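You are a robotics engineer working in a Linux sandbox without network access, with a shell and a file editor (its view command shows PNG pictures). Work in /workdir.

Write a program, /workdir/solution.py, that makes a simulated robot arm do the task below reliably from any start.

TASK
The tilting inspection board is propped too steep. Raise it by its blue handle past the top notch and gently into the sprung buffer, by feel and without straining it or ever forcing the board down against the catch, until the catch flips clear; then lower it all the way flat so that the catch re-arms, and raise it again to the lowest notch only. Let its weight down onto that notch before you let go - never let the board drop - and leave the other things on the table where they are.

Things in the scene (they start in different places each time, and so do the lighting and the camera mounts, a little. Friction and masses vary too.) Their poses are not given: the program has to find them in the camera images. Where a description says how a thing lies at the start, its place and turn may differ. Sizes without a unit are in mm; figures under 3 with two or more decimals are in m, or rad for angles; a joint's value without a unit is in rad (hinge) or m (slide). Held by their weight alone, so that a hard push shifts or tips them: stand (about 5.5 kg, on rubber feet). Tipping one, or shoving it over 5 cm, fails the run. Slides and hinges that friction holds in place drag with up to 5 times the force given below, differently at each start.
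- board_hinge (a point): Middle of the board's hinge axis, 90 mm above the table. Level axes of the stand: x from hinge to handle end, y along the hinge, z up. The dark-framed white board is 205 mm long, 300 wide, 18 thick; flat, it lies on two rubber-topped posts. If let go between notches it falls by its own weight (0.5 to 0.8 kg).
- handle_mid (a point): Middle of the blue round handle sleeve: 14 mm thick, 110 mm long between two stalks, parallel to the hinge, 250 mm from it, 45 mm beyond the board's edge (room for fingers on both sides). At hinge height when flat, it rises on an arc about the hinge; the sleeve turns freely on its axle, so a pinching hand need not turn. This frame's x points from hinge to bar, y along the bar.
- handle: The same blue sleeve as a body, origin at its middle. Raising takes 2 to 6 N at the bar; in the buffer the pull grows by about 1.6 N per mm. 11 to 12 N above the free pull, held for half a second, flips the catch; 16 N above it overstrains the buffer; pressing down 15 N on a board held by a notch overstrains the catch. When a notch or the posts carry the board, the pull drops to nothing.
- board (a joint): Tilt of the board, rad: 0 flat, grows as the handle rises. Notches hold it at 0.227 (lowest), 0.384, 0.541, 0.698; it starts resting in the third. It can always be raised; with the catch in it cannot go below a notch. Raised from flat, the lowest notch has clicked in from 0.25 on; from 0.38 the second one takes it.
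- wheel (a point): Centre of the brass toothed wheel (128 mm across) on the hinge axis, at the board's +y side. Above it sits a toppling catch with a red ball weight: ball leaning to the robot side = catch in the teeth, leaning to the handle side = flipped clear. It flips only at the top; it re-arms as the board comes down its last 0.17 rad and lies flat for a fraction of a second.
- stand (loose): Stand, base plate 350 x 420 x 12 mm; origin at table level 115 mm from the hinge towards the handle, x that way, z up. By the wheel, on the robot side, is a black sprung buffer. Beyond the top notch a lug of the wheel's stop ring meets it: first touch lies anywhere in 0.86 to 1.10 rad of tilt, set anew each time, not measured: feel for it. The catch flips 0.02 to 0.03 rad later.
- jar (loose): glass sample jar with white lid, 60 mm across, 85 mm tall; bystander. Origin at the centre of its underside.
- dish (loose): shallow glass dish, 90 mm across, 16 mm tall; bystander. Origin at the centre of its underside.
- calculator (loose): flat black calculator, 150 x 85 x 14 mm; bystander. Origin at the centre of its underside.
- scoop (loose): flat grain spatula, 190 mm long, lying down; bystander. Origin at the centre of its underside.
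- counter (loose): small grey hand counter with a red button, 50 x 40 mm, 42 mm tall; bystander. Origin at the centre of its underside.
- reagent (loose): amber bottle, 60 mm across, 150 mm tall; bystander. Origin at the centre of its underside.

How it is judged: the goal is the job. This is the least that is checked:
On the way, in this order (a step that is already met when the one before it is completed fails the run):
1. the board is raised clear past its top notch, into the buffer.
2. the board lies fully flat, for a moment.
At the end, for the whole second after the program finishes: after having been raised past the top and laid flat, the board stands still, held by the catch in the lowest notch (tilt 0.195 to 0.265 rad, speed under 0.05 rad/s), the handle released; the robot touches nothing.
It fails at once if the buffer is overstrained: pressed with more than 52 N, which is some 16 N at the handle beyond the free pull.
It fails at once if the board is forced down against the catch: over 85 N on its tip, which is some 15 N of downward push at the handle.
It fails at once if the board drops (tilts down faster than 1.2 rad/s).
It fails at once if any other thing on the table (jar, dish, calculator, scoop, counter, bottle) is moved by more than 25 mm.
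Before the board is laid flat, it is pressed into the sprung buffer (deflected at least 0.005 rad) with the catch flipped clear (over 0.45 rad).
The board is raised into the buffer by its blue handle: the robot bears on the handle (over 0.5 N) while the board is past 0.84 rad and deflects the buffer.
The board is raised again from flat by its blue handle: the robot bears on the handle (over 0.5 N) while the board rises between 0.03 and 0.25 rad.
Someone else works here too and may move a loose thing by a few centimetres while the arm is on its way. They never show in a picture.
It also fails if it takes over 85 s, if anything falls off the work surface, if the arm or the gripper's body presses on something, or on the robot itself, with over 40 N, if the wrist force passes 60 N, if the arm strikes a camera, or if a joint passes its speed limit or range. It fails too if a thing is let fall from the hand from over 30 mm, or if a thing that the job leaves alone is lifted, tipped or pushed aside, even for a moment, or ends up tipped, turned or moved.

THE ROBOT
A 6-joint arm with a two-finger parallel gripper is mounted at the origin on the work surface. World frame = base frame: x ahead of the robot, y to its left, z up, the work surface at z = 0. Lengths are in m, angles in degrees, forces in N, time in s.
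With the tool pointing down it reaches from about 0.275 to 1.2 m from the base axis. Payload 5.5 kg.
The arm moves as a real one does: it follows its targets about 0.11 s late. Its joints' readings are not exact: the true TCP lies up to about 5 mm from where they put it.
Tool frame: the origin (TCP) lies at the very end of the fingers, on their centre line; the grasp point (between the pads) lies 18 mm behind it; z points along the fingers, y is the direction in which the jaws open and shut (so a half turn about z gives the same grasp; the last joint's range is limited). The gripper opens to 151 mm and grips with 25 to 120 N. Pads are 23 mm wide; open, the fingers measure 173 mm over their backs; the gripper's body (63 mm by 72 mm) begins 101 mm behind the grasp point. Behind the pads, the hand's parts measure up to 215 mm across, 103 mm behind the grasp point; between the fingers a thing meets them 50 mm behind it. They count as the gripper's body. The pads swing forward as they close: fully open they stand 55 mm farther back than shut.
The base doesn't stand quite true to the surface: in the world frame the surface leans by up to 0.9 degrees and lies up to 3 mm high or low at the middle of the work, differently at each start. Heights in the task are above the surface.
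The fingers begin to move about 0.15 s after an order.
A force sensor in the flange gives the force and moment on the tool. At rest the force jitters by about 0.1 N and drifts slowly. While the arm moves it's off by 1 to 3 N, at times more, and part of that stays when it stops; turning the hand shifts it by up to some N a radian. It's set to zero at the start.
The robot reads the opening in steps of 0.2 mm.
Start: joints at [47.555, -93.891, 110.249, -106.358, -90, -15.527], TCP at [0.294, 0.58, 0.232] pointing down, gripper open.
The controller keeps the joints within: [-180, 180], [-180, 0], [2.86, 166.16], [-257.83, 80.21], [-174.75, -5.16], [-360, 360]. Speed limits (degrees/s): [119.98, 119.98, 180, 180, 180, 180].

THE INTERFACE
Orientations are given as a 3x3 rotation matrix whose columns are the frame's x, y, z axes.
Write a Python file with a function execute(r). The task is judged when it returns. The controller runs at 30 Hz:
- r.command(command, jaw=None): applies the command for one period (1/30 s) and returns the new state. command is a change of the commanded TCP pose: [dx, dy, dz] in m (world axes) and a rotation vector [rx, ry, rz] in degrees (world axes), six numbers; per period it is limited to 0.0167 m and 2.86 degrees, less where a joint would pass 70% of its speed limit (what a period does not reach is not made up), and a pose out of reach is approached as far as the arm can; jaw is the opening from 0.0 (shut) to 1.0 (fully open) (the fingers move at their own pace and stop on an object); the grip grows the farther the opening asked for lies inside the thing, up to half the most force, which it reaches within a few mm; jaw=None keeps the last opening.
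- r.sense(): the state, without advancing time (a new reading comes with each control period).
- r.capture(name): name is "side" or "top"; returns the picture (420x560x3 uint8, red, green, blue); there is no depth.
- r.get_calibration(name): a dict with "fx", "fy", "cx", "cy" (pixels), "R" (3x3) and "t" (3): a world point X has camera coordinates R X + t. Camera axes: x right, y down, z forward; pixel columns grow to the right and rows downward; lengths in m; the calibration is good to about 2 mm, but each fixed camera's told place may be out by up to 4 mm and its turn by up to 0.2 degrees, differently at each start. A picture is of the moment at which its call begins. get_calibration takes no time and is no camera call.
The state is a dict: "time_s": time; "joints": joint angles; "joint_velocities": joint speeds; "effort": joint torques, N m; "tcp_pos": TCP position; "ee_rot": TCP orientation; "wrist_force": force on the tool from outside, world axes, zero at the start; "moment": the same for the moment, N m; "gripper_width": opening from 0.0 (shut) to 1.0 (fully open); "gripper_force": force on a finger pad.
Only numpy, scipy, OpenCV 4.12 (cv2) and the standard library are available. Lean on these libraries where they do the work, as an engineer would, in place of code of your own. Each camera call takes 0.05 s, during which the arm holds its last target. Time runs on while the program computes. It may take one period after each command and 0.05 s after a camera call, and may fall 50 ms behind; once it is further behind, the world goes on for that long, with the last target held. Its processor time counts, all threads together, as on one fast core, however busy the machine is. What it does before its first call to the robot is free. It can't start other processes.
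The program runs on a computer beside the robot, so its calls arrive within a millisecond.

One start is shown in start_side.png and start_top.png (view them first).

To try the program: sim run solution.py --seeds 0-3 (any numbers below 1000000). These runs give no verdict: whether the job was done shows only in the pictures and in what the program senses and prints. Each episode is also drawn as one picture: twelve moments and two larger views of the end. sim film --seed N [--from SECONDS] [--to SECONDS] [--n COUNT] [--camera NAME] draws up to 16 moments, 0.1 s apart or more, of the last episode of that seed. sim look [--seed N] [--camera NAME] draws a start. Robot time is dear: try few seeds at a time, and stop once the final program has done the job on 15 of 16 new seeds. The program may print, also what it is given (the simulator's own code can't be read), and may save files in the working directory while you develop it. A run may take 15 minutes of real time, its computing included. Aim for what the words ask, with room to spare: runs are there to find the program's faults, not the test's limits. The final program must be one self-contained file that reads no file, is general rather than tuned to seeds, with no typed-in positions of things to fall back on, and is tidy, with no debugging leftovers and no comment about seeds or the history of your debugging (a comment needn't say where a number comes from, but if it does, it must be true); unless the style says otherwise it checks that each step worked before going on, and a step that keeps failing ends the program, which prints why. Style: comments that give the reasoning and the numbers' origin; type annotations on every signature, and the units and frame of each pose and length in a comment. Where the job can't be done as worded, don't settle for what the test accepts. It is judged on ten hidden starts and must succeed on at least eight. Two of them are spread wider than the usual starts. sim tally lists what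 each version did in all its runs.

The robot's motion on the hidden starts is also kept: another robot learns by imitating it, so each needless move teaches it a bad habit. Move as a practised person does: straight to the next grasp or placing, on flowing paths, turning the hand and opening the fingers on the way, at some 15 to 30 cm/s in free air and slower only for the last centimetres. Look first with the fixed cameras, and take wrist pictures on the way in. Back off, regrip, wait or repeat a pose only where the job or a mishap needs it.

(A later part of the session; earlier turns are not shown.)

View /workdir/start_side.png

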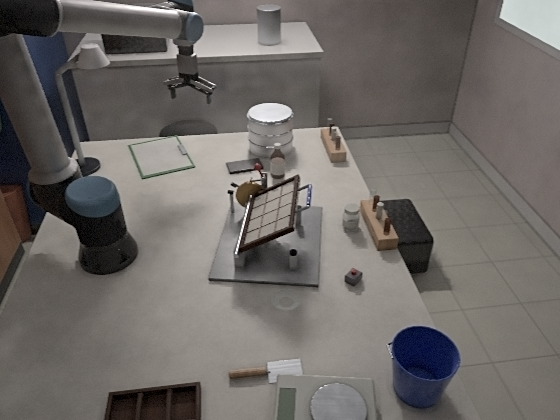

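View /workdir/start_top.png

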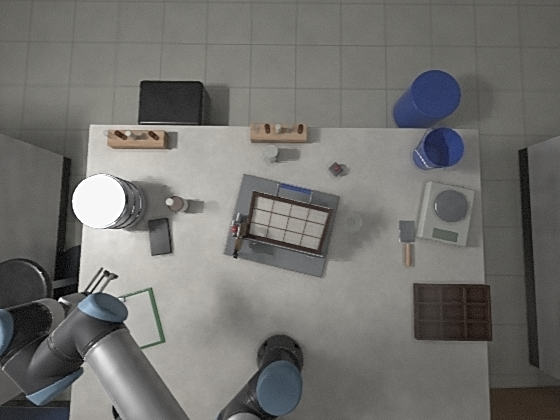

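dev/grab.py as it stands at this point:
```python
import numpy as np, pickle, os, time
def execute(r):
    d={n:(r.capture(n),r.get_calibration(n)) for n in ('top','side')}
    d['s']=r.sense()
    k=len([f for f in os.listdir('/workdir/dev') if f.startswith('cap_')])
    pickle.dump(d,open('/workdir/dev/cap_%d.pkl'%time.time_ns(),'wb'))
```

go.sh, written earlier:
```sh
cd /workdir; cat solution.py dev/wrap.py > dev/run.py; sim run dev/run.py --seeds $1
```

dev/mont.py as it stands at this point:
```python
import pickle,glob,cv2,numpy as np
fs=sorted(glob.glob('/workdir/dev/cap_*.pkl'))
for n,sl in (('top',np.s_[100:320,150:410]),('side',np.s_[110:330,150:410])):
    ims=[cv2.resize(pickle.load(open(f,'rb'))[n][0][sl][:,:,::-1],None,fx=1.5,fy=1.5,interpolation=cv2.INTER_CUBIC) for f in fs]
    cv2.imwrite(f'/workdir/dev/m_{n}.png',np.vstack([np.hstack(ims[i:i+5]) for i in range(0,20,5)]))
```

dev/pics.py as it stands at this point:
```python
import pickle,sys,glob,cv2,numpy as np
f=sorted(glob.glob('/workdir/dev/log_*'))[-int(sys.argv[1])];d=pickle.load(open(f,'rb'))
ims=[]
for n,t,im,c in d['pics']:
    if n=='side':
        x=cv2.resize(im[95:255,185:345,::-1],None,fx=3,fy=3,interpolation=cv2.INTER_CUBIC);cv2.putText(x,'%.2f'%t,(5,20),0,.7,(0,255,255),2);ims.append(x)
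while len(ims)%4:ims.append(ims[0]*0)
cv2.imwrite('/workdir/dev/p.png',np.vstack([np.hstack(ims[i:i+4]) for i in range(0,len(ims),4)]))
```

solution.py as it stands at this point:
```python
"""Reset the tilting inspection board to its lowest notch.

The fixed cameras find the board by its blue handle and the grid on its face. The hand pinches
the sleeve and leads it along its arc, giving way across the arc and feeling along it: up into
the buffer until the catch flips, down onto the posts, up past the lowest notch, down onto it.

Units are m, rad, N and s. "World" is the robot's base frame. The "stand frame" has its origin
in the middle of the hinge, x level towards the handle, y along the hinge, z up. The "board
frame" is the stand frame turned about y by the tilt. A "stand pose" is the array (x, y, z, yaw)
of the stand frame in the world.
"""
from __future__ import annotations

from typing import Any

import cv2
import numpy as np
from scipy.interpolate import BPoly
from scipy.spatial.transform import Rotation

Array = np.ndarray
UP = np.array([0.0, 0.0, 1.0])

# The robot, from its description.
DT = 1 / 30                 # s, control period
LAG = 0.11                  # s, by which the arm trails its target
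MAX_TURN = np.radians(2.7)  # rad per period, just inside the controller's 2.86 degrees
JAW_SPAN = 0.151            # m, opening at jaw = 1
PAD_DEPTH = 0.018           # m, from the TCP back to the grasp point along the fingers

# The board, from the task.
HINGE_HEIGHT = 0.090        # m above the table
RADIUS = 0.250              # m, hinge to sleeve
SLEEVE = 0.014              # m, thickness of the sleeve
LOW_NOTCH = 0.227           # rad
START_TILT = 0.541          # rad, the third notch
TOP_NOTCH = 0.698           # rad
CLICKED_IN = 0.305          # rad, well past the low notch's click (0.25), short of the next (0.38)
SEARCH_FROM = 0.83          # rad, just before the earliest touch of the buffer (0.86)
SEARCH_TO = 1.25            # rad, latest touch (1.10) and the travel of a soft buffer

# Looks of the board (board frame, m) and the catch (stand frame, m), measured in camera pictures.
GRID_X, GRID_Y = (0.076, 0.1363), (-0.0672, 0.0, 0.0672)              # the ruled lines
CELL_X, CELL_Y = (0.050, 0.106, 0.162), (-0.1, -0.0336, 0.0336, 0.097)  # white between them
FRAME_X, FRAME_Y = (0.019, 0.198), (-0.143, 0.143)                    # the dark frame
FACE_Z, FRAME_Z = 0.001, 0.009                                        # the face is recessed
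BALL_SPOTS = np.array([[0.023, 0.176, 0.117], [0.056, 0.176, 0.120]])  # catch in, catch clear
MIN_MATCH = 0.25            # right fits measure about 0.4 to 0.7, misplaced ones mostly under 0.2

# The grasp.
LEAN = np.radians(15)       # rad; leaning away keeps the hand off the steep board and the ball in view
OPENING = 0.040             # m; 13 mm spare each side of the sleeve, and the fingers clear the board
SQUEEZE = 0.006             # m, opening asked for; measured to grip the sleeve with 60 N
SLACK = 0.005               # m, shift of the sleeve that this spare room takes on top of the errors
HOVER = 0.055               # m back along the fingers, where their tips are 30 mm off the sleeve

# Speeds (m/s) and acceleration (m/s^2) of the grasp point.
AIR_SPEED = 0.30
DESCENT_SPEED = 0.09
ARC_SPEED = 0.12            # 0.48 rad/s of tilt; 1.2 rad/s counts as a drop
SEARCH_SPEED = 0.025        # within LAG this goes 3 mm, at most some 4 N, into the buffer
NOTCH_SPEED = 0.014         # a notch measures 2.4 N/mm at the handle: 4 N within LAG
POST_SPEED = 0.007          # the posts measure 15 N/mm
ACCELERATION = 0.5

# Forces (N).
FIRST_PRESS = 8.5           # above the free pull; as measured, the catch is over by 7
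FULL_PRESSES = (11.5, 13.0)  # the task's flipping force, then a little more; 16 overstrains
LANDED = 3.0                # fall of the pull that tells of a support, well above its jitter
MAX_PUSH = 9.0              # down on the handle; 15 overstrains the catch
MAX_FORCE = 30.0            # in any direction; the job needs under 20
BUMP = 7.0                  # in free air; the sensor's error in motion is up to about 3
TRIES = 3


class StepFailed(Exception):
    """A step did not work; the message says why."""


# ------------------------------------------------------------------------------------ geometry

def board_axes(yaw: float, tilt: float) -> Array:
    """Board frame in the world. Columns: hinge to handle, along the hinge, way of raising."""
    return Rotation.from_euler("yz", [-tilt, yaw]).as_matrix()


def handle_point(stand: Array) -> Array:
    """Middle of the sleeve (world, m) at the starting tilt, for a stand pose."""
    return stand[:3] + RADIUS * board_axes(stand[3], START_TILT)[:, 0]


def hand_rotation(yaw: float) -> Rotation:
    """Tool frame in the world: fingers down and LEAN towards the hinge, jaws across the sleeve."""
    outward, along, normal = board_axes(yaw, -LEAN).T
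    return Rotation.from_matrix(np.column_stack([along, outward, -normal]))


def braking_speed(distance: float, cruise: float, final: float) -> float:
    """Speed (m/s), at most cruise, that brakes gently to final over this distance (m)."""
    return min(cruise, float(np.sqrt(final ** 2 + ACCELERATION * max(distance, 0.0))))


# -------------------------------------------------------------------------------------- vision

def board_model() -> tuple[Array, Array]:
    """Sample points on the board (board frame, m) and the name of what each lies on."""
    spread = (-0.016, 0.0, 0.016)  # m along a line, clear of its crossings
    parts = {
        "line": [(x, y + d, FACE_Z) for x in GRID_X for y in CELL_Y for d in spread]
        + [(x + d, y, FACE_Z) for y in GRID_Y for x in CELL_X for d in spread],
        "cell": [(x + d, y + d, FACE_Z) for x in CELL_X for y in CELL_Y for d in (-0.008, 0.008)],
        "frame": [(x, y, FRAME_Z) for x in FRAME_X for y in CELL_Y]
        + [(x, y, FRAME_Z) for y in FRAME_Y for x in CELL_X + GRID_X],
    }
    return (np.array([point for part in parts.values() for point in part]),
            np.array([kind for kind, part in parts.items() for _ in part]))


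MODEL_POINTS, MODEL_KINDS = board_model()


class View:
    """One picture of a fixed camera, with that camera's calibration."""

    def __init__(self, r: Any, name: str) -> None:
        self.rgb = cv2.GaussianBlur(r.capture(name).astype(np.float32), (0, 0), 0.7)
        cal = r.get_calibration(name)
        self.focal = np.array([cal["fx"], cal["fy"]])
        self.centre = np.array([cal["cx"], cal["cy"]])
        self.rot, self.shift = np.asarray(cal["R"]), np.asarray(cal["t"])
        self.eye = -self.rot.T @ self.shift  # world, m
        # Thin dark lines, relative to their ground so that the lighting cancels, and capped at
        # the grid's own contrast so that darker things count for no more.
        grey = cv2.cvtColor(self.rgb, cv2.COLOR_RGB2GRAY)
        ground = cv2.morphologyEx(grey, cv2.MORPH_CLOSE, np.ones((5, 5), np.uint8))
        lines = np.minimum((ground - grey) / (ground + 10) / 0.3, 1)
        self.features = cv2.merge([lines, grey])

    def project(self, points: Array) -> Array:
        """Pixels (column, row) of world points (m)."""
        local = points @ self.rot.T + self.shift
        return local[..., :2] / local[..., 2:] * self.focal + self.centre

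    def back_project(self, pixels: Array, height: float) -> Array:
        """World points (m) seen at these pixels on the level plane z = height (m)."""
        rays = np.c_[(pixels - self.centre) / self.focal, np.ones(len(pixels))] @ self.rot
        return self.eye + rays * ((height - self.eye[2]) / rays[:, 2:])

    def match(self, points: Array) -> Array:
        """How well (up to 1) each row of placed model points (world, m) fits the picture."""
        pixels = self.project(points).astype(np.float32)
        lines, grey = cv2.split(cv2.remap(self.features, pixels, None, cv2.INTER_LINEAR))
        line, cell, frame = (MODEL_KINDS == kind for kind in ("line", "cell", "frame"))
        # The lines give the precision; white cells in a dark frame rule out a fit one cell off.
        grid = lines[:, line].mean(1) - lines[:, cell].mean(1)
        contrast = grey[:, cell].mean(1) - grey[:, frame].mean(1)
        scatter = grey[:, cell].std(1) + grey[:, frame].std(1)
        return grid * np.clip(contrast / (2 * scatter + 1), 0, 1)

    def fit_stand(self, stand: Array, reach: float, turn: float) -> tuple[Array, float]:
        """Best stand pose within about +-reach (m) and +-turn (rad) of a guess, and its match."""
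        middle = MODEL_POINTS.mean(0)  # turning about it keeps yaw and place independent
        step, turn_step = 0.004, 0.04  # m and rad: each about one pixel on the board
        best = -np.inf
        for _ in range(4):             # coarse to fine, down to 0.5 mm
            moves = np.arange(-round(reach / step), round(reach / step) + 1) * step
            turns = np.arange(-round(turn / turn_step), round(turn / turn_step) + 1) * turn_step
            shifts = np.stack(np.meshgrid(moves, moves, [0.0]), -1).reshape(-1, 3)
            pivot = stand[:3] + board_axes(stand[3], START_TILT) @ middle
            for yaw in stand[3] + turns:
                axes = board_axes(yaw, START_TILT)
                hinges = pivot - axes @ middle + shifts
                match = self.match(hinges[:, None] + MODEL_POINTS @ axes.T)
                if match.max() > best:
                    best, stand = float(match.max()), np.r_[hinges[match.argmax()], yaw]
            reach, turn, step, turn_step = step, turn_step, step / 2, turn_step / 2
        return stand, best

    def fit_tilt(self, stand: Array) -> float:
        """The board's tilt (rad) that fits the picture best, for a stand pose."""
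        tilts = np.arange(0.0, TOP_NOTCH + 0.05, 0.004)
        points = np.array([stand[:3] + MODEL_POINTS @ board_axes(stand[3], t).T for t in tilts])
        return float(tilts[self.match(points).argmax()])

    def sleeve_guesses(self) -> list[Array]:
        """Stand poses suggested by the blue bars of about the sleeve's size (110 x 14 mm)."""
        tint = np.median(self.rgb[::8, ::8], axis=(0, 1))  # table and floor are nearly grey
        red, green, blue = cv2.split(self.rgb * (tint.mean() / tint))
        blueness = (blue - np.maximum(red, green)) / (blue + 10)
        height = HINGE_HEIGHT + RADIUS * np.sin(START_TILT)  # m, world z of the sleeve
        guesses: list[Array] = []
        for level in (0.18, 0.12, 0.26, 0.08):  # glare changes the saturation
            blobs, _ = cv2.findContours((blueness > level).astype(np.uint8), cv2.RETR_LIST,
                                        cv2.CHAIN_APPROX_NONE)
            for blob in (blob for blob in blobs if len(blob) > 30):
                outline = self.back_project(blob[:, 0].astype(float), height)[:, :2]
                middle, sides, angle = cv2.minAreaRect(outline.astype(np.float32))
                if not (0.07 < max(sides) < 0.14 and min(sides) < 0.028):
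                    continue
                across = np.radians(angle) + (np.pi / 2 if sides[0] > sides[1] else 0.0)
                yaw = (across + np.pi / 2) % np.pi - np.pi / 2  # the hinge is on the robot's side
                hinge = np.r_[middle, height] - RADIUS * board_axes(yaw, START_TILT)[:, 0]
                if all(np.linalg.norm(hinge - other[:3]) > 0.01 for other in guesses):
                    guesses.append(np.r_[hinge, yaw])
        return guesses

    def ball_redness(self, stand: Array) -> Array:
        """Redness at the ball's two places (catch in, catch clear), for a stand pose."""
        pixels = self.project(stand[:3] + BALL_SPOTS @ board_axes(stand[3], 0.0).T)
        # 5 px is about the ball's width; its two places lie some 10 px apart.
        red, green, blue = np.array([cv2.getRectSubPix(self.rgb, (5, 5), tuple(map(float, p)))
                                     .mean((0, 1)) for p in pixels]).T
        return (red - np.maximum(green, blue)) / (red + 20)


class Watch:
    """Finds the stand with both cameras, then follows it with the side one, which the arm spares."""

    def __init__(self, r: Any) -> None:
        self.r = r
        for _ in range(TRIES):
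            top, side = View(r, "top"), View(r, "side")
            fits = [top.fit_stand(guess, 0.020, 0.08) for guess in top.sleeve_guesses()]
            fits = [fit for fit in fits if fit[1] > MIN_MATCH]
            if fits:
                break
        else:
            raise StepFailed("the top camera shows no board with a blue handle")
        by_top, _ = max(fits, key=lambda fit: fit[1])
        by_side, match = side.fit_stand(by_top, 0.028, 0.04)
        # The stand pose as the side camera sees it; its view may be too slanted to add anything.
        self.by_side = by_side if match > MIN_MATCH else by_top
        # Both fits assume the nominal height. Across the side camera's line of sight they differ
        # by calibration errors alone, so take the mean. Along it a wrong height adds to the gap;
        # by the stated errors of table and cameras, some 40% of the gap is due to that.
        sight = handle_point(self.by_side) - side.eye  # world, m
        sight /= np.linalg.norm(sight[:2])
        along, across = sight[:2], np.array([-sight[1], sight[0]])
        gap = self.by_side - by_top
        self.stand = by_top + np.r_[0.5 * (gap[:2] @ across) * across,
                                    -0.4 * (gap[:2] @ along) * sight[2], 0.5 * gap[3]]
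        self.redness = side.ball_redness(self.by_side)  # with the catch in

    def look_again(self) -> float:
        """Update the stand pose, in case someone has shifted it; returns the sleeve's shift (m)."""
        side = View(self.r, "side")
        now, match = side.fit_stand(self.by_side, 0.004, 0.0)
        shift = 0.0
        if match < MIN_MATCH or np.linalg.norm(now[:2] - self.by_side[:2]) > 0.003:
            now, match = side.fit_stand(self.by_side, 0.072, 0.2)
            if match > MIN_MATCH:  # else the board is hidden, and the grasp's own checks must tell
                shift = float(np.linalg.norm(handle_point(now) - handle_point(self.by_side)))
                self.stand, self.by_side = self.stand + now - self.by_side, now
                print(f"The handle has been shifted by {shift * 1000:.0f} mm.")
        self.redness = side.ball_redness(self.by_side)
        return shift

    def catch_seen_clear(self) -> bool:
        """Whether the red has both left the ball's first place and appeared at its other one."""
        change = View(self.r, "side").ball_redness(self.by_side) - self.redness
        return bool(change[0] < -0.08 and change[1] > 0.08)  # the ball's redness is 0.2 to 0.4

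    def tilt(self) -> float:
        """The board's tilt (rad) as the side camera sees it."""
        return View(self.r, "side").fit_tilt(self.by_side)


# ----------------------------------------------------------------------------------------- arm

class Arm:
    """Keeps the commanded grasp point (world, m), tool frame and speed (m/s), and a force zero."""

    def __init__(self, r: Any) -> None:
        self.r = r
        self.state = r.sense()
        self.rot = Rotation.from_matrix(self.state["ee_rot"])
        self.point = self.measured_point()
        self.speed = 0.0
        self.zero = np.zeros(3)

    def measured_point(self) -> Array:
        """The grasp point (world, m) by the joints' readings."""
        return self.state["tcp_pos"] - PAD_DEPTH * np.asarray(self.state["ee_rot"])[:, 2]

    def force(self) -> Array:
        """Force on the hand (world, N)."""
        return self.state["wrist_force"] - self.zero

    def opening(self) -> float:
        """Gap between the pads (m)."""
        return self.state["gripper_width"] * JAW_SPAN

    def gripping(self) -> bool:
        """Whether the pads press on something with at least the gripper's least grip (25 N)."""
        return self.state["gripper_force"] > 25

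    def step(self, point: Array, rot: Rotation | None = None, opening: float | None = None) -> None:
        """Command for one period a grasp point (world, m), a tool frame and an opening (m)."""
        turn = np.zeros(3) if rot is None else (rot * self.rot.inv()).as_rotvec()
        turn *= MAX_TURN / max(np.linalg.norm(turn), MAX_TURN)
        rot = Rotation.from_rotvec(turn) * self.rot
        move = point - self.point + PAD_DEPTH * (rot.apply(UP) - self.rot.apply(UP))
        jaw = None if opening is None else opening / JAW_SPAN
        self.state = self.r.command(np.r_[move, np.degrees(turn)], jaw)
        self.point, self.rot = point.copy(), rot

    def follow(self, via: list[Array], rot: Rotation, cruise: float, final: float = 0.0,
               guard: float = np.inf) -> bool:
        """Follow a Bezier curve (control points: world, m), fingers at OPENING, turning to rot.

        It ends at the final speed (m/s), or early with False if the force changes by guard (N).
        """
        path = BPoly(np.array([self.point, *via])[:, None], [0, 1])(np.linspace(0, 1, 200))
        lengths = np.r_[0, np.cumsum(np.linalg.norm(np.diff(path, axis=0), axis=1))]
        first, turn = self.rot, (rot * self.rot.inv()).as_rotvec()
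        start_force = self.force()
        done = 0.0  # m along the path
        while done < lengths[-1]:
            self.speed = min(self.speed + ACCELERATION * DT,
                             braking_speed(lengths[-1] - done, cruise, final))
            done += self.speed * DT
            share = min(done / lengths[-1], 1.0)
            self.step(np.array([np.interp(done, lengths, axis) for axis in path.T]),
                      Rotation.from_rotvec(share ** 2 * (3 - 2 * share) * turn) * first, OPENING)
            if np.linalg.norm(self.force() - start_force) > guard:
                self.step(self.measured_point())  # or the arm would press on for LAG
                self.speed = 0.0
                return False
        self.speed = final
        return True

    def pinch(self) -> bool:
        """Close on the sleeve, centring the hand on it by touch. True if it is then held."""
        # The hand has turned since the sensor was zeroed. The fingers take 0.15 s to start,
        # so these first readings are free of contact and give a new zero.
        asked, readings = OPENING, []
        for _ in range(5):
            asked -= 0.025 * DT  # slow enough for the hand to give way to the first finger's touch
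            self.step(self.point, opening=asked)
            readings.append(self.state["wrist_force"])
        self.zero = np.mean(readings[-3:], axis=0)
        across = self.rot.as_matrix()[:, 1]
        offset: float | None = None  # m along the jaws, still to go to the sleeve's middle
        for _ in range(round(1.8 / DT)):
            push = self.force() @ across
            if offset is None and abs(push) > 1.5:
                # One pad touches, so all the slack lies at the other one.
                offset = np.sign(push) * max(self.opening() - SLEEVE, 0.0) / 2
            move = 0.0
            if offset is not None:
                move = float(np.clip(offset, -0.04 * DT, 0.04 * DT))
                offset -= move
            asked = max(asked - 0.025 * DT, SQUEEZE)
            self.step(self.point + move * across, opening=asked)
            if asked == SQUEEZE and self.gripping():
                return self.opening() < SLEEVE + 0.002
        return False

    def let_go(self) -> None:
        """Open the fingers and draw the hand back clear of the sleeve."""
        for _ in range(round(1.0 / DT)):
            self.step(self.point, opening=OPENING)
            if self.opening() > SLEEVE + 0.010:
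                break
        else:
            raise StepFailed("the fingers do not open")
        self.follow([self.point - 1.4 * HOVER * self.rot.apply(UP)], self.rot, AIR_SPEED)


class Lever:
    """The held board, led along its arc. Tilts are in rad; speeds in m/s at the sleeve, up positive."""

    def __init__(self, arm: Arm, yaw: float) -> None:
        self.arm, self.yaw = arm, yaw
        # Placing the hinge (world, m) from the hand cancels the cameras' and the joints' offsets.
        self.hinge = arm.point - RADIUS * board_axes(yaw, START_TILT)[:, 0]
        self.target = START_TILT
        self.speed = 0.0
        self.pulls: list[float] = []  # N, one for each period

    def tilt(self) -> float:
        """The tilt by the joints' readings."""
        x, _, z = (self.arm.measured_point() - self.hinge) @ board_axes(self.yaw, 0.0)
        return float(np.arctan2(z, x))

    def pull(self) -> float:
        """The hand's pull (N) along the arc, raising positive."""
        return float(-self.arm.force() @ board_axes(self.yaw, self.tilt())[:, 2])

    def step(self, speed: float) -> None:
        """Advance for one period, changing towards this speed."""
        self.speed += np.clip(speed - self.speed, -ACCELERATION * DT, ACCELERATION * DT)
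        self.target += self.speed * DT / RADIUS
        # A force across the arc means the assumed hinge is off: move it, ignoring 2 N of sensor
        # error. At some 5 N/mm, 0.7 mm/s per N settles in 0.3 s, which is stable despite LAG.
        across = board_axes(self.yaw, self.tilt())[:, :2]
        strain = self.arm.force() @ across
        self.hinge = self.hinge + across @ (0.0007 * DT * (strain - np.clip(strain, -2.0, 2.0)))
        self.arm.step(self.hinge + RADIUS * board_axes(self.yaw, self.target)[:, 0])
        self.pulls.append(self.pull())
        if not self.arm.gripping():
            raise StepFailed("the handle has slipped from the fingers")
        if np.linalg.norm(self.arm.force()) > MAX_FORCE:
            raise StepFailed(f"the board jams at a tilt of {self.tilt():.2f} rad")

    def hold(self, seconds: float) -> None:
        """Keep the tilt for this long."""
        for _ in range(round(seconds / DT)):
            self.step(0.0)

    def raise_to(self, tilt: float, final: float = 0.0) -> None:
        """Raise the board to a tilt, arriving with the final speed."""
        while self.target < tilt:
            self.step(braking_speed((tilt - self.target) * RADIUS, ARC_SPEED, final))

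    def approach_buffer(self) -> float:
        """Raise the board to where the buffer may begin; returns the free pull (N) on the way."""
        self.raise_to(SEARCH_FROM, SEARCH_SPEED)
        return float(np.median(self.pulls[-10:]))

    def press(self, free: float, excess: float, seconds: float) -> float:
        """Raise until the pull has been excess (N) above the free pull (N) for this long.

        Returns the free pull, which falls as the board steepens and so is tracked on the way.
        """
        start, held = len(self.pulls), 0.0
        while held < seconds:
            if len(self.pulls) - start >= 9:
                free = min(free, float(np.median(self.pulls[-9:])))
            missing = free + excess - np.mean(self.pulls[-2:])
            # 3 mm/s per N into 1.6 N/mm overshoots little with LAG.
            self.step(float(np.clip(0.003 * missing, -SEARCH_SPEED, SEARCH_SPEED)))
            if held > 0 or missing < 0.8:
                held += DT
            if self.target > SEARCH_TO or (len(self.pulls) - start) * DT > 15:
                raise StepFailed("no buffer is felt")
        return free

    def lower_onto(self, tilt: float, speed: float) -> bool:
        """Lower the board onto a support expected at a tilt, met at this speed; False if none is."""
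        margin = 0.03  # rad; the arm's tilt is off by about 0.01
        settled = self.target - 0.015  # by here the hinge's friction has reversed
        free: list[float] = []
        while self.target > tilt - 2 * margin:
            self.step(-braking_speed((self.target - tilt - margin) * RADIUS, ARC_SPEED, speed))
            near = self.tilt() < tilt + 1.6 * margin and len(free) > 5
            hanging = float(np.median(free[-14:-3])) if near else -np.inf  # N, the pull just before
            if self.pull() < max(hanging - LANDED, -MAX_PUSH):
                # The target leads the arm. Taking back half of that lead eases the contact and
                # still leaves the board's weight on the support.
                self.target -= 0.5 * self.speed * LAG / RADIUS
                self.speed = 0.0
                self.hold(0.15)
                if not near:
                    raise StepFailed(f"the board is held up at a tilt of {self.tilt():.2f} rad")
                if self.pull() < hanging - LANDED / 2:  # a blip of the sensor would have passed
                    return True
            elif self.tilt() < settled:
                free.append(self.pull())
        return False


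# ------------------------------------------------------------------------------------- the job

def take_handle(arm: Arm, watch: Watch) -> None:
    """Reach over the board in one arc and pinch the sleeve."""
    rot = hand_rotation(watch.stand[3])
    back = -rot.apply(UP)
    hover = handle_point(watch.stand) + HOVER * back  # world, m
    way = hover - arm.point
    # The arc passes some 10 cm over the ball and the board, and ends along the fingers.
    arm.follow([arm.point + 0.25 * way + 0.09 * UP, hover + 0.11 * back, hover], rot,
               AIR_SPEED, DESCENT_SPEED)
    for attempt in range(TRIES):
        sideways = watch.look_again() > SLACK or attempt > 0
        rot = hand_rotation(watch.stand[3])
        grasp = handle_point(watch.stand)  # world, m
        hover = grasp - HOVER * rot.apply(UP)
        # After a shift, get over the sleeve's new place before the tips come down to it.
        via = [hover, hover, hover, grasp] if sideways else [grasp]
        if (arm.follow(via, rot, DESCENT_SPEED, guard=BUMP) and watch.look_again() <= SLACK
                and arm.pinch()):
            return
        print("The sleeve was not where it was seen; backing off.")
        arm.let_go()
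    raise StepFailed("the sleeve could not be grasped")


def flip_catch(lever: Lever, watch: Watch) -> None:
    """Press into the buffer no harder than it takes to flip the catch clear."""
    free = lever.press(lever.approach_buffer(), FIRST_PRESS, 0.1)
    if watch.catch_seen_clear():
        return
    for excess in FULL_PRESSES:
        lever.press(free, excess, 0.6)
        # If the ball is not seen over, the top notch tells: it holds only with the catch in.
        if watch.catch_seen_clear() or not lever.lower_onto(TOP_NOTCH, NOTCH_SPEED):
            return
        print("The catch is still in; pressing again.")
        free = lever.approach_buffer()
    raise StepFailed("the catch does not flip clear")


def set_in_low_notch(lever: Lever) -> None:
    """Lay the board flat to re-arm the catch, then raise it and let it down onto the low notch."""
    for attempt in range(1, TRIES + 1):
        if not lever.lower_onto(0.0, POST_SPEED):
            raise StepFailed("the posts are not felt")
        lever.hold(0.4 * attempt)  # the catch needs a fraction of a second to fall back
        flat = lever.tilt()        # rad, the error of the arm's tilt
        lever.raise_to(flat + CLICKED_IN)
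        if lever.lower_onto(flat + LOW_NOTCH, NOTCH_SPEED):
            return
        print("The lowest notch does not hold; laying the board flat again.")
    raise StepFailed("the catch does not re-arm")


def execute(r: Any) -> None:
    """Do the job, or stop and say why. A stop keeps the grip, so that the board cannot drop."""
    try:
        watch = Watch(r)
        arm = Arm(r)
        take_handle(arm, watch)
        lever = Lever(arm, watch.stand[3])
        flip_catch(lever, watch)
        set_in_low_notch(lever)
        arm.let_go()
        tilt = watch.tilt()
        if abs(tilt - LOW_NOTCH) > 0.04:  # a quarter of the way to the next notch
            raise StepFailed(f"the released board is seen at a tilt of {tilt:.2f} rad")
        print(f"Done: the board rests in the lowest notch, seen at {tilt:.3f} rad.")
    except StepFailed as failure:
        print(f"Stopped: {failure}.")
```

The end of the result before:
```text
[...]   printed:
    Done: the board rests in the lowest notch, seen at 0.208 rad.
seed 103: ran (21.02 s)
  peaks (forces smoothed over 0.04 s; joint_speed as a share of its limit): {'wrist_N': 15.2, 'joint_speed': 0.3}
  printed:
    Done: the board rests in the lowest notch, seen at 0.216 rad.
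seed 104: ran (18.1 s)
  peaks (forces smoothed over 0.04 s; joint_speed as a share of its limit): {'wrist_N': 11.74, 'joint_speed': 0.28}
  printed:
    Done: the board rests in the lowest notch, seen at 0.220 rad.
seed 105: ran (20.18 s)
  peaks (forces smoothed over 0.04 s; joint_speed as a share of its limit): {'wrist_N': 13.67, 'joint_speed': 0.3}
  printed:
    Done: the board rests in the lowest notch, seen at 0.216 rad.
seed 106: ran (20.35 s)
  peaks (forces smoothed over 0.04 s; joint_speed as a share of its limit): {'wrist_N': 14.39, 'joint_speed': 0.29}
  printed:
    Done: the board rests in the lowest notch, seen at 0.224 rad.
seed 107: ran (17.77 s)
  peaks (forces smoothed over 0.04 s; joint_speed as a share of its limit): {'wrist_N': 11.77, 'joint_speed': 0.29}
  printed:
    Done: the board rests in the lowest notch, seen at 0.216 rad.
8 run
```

```bash
cd /workdir; bash dev/go.sh 100; bash dev/go.sh 103; python3 dev/plot.py 2; python3 dev/pics.py 1; cp dev/p.png dev/p1.png; python3 dev/pics.py 2; python3 -c "
import cv2,numpy as np
cv2.imwrite('dev/p.png',np.vstack([cv2.imread('dev/p.png'),cv2.imread('dev/p1.png')]))"
```

View /workdir/dev/p.png

View /workdir/dev/z.png

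```text
seed 100: ran (21.78 s)
  peaks (forces smoothed over 0.04 s; joint_speed as a share of its limit): {'wrist_N': 15.85, 'joint_speed': 0.33}
  printed:
    ball_redness [0.26 0.03]
    ball_redness [0.27 0.03]
    look_again (0.0, array([ 0.3957, -0.0782,  0.0908, -0.6662]))
    ball_redness [0.28 0.03]
    look_again (0.0, array([ 0.3957, -0.0782,  0.0908, -0.6662]))
    pinch True shift 1.9 peak 4.0 w 10.6 [ 1.1 -1.   3.7]
    press free 4.6->4.3 pull 12.3 tilt 1.096
    ball_redness [0.03 0.05]
    press free 4.3->4.3 pull 15.7 tilt 1.117
    ball_redness [0.03 0.09]
    lower_onto False tilt 0.642 pull 0.6 min 0.6
    lower_onto True tilt 0.007 pull -5.7 min -8.6
    lower_onto True tilt 0.222 pull -0.4 min -2.6
    Done: the board rests in the lowest notch, seen at 0.220 rad.
    /workdir/dev/log_1799217839967597909.pkl
seed 100 drawn, picture: /workdir/pics/film_37_100.png
1 run
seed 103: ran (21.02 s)
  peaks (forces smoothed over 0.04 s; joint_speed as a share of its limit): {'wrist_N': 15.21, 'joint_speed': 0.3}
  printed:
    ball_redness [0.28 0.03]
    ball_redness [0.3  0.03]
    look_again (0.0, array([ 0.4149,  0.0363,  0.0901, -0.5071]))
    ball_redness [0.29 0.03]
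    look_again (0.0, array([ 0.4149,  0.0363,  0.0901, -0.5071]))
    pinch True shift 10.3 peak 5.1 w 10.8 [ 1.4 -0.5  2.3]
    press free 3.9->3.7 pull 11.6 tilt 1.064
    ball_redness [ 0.03 -0.03]
    press free 3.7->3.7 pull 15.0 tilt 1.086
    ball_redness [ 0.   -0.02]
    lower_onto False tilt 0.643 pull 0.2 min -0.2
    lower_onto True tilt 0.005 pull -7.1 min -9.3
    lower_onto True tilt 0.221 pull -1.5 min -3.4
    Done: the board rests in the lowest notch, seen at 0.216 rad.
    /workdir/dev/log_1799217867589066706.pkl
seed 103 drawn, picture: /workdir/pics/film_38_103.png
1 run
```

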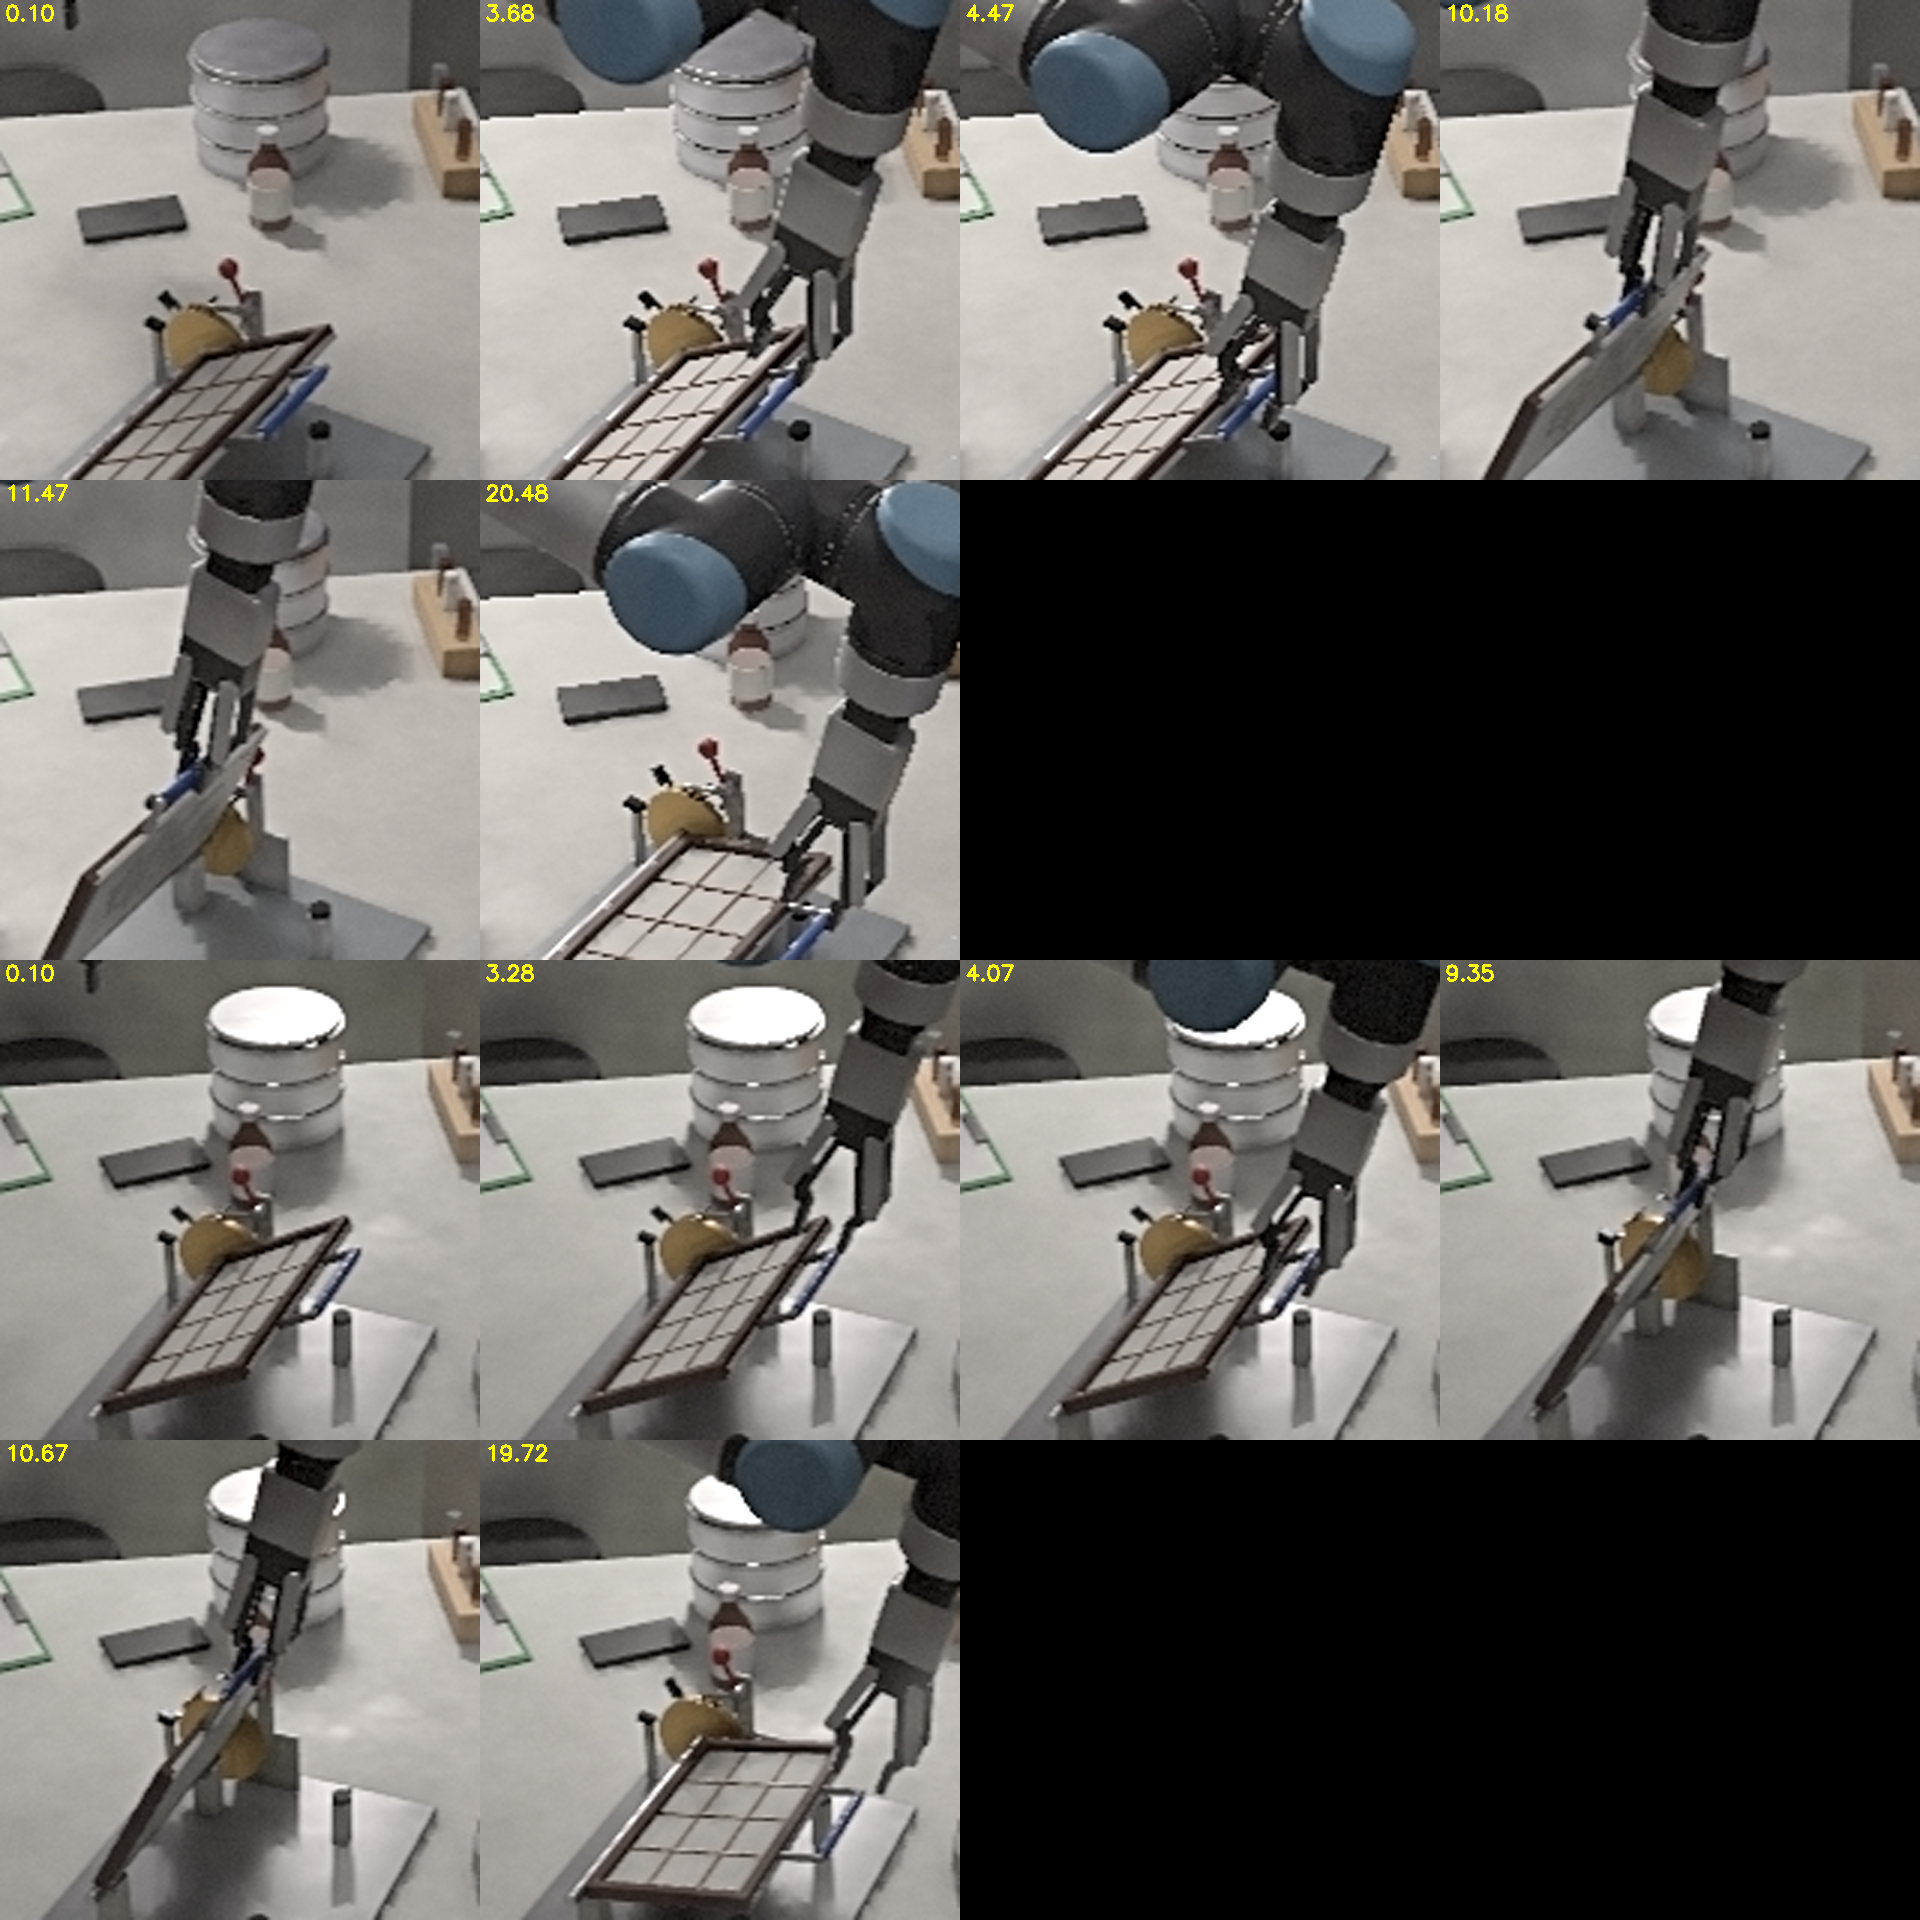

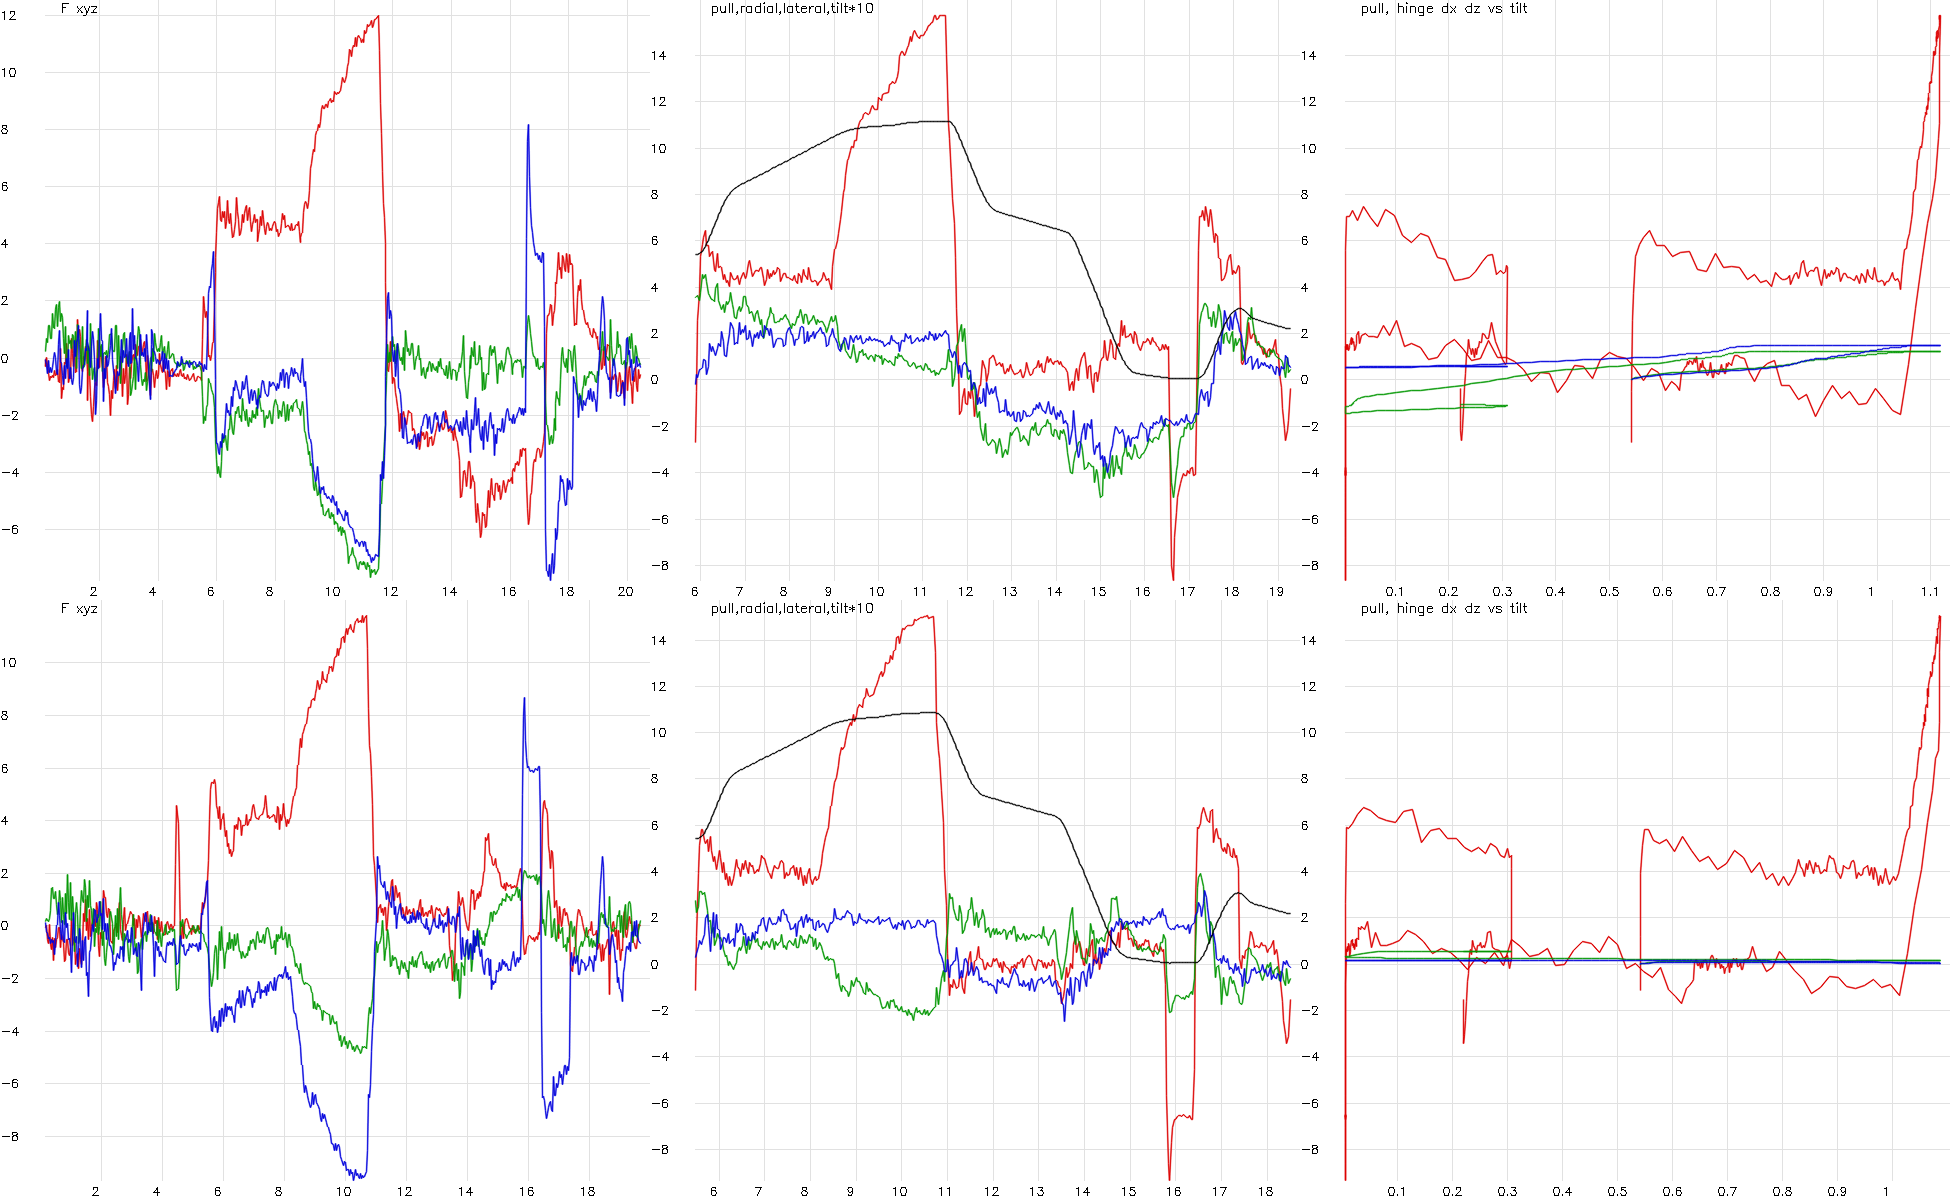

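```bash
cd /workdir; python3 - <<'E'
s=open('solution.py').read()
def rep(a,b):
    global s
    assert s.count(a)==1,a
    s=s.replace(a,b)
a=s.index("class Watch:");b=s.index("# ----------------------------------------------------------------------------------------- arm")
s=s[:a]+'''class Watch:
    """Finds the stand with both cameras, and later follows the stand and its catch."""

    def __init__(self, r: Any) -> None:
        self.r = r
        for _ in range(TRIES):
            top, side = View(r, "top"), View(r, "side")
            fits = [top.fit_stand(guess, 0.020, 0.08) for guess in top.sleeve_guesses()]
            fits = [fit for fit in fits if fit[1] > MIN_MATCH]
            if fits:
                break
        else:
            raise StepFailed("the top camera shows no board with a blue handle")
        by_top, _ = max(fits, key=lambda fit: fit[1])
        by_side, match = side.fit_stand(by_top, 0.028, 0.04)
        if match < MIN_MATCH:  # too slanted a view to add anything
            by_side = by_top
        # The stand pose as each camera sees it, calibration errors included.
        self.seen = {"side": by_side, "top": by_top}
        self.redness = {"side": side.ball_redness(by_side), "top": top.ball_redness(by_top)}
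        # Both fits assume the nominal height. Across the side camera's line of sight they differ
        # by calibration errors alone, so take the mean. Along it a wrong height adds to the gap;
        # by the stated errors of table and cameras, some 40% of the gap is due to that.
        sight = handle_point(by_side) - side.eye  # world
        sight /= np.linalg.norm(sight[:2])
        along, across = sight[:2], np.array([-sight[1], sight[0]])
        gap = by_side - by_top
        self.stand = by_top + np.r_[0.5 * (gap[:2] @ across) * across,
                                    -0.4 * (gap[:2] @ along) * sight[2], 0.5 * gap[3]]

    def look_again(self) -> float:
        """Update the stand pose, in case someone has shifted it; returns the sleeve's shift (m)."""
        side, before = View(self.r, "side"), self.seen["side"]  # the arm hides the board from above
        now, match = side.fit_stand(before, 0.004, 0.0)
        if match > MIN_MATCH and np.linalg.norm(now[:2] - before[:2]) < 0.003:
            return 0.0
        now, match = side.fit_stand(before, 0.072, 0.2)
        if match < MIN_MATCH:  # the board is hidden, so the grasp's own checks must tell
            return 0.0
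        self.stand = self.stand + now - before
        self.seen = {name: pose + now - before for name, pose in self.seen.items()}
        shift = float(np.linalg.norm(handle_point(now) - handle_point(before)))
        print(f"The handle has been shifted by {shift * 1000:.0f} mm.")
        return shift

    def catch_seen_clear(self) -> bool:
        """Whether the red has both left the ball's first place and appeared at its other one."""
        for name, pose in self.seen.items():  # the steep board or the arm may hide it from one
            change = View(self.r, name).ball_redness(pose) - self.redness[name]
            if change[0] < -0.07 and change[1] > 0.07:  # the ball's redness is some 0.15 to 0.3
                return True
        return False

    def tilt(self) -> float:
        """The board's tilt (rad) as the side camera sees it."""
        return View(self.r, "side").fit_tilt(self.seen["side"])


'''+s[b:]
rep("OPENING = 0.040             # m; 13 mm","OPENING = 0.048             # m; 17 mm")
rep("asked -= 0.025 * DT  # slow enough for the hand to give way to the first finger's touch","asked -= CLOSING_SPEED * DT")
rep("asked - 0.025 * DT","asked - CLOSING_SPEED * DT")
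rep("HOVER = 0.055 ","CLOSING_SPEED = 0.030       # m/s; slow enough for the hand to give way to the first pad's touch\nHOVER = 0.055 ")
rep("leaning away keeps the hand off the steep board and the ball in view","leaning away from the hinge keeps the hand off the steep board")
open('solution.py','w').write(s)
E
sim run dev/grab.py --seeds 200-219 | grep -c ran
cat > dev/v3.py <<'E'
import sys,glob,pickle,time;sys.path.insert(0,'/workdir')
from solution import *
np.set_printoptions(suppress=True,linewidth=200)
class F:
    def __init__(s,d):s.d=d
    def capture(s,n):return s.d[n][0]
    def get_calibration(s,n):return s.d[n][1]
ds=[pickle.load(open(f,'rb')) for f in sorted(glob.glob('/workdir/dev/cap_*.pkl'))[20:]]
ds+=[{n:(im,c) for n,t,im,c in pickle.load(open(f,'rb'))['pics'][:2]} for f in sorted(glob.glob('/workdir/dev/log_*'))[8:10]]
for d in ds:
    w=Watch(F(d));m=[View(F(d),n).fit_stand(w.seen[n],0,0)[1] for n in('top','side')]
    b=View(F(d),'side').fit_stand(w.seen['side']+[.03,-.035,0,.1],.072,.2)
    print(w.stand[:3].round(3),round(np.degrees(w.stand[3])),((w.seen['side']-w.seen['top'])*1e3).round(1),np.round(m,2),w.redness['top'].round(2),w.redness['side'].round(2),((b[0]-w.seen['side'])*1e3).round(1))
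E
python3 dev/v3.py; bash dev/go.sh 100;  bash dev/go.sh 103
```

```text
20
[0.427 0.036 0.091] -8 [  5.1   3.4   0.  -10. ] [0.6 0.5] [0.29 0.  ] [0.25 0.02] [-0.1 -0.5  0.   5. ]
[ 0.449 -0.031  0.091] -3 [4.5 4.5 0.  0. ] [0.67 0.56] [0.29 0.02] [0.27 0.02] [ 0.1 -0.   0.   0. ]
[0.457 0.097 0.093] -7 [ 6.1 12.4  0.  -5. ] [0.67 0.6 ] [0.28 0.  ] [0.28 0.01] [-0.3 -0.1  0.   0. ]
[ 0.478 -0.084  0.091] -31 [3.3 1.1 0.  5. ] [0.5  0.52] [0.29 0.01] [0.22 0.01] [-0.2 -0.1  0.   0. ]
[0.434 0.178 0.09 ] 6 [-0.5  0.1 -0.   5. ] [0.64 0.44] [0.27 0.02] [0.21 0.03] [ 0.2 -0.1  0.   0. ]
[0.422 0.039 0.092] 13 [-0.6  9.4 -0.  -5. ] [0.61 0.48] [0.29 0.02] [0.3  0.03] [ 0.2 -0.8  0.   5. ]
[0.449 0.164 0.089] 2 [ 3.5 -4.1  0.  -5. ] [0.62 0.45] [0.24 0.01] [0.18 0.02] [0.2 0.4 0.  0. ]
[0.441 0.13  0.092] 2 [0.5 8.  0.  0. ] [0.62 0.52] [0.26 0.01] [0.21 0.02] [ 0.2 -0.1  0.   0. ]
[0.429 0.073 0.092] 10 [6.5 6.5 0.  0. ] [0.67 0.48] [ 0.25 -0.01] [0.22 0.01] [ 0.1 -0.2  0.  -0. ]
[ 0.438 -0.019  0.093] 7 [ 3.  12.5  0.   0. ] [0.57 0.57] [0.26 0.01] [0.27 0.04] [0.  0.4 0.  0. ]
[0.454 0.105 0.093] 6 [-2.  14.4  0.  -5. ] [0.67 0.46] [0.27 0.03] [0.21 0.03] [ 0.3 -0.1  0.   5. ]
[ 0.453 -0.112  0.091] 13 [4.5 4.5 0.  0. ] [0.58 0.49] [0.3  0.01] [0.23 0.03] [ 0.1  0.1  0.  -0. ]
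[0.447 0.059 0.089] 10 [ 0.5 -3.5  0.   0. ] [0.51 0.42] [0.24 0.  ] [0.19 0.03] [-0.  -0.3  0.   0. ]
[0.413 0.118 0.089] -4 [  0.1  -5.1  -0.  -10. ] [0.62 0.55] [0.24 0.02] [0.21 0.02] [-0.3 -0.   0.   0. ]
[0.417 0.159 0.094] -3 [ 2.5 14.6  0.  10. ] [0.52 0.33] [0.22 0.03] [0.14 0.04] [-0. -0.  0.  0.]
[0.488 0.202 0.093] -14 [ 1.5 10.5  0.   0. ] [0.59 0.32] [0.27 0.02] [0.13 0.03] [-0.3 -0.2  0.  -0. ]
[ 0.417 -0.     0.089] -32 [  2.   -3.7   0.  -10. ] [0.56 0.55] [0.27 0.03] [0.2  0.03] [-0.   0.3  0.   0. ]
[0.411 0.037 0.09 ] -20 [ -3.2   0.8  -0.  -10. ] [0.69 0.57] [0.27 0.02] [0.28 0.03] [0.2 0.1 0.  0. ]
[ 0.455 -0.126  0.094] 10 [ -1.6  14.9   0.  -10. ] [0.6  0.56] [0.27 0.05] [0.27 0.01] [-0.4 -0.2  0.  -0. ]
[ 0.423 -0.091  0.089] -12 [  4.2  -5.6  -0.  -10. ] [0.59 0.64] [0.17 0.01] [0.23 0.01] [0.  0.3 0.  0. ]
[ 0.396 -0.078  0.091] -38 [ -0.9   2.7   0.  -10. ] [0.49 0.62] [0.21 0.03] [0.26 0.03] [-0.2 -0.2  0.   0. ]
[0.415 0.036 0.09 ] -29 [-8.7  1.6  0.   5. ] [0.58 0.52] [0.28 0.02] [0.28 0.03] [-0.  0.  0.  0.]
seed 100: ran (18.92 s, 0.1 s of it while the program computed)
  peaks (forces smoothed over 0.04 s; joint_speed as a share of its limit): {'wrist_N': 12.55, 'joint_speed': 0.33}
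  printed:
    ball_redness [0.26 0.03]
    ball_redness [0.21 0.03]
    look_again (0.0, array([ 0.3957, -0.0782,  0.0908, -0.6662]))
    The handle has been shifted by 0 mm.
    look_again (0.000355573782931072, array([ 0.3934, -0.0808,  0.0908, -0.6512]))
    pinch True shift 1.7 peak 4.6 w 11.3 [ 1.3 -0.7  2.8]
    press free 4.8->4.3 pull 12.1 tilt 1.095
    ball_redness [0.03 0.04]
    ball_redness [0.04 0.19]
    lower_onto True tilt 0.006 pull -4.1 min -6.7
    lower_onto True tilt 0.222 pull -0.5 min -2.6
    Done: the board rests in the lowest notch, seen at 0.216 rad.
    /workdir/dev/log_1799217967446950420.pkl
seed 100 drawn, picture: /workdir/pics/film_59_100.png
1 run
seed 103: ran (18.05 s)
  peaks (forces smoothed over 0.04 s; joint_speed as a share of its limit): {'wrist_N': 11.72, 'joint_speed': 0.3}
  printed:
    ball_redness [0.28 0.03]
    ball_redness [0.28 0.02]
    look_again (0.0, array([ 0.4149,  0.0363,  0.0901, -0.5071]))
    look_again (0.0, array([ 0.4149,  0.0363,  0.0901, -0.5071]))
    pinch True shift 10.2 peak 5.3 w 11.3 [ 1.2 -0.5  1.6]
    press free 3.9->3.7 pull 11.5 tilt 1.063
    ball_redness [ 0.03 -0.03]
    ball_redness [0.   0.29]
    lower_onto True tilt 0.005 pull -5.0 min -7.6
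    lower_onto True tilt 0.220 pull -1.4 min -3.6
    Done: the board rests in the lowest notch, seen at 0.216 rad.
    /workdir/dev/log_1799217990883194922.pkl
seed 103 drawn, picture: /workdir/pics/film_60_103.png
1 run
```

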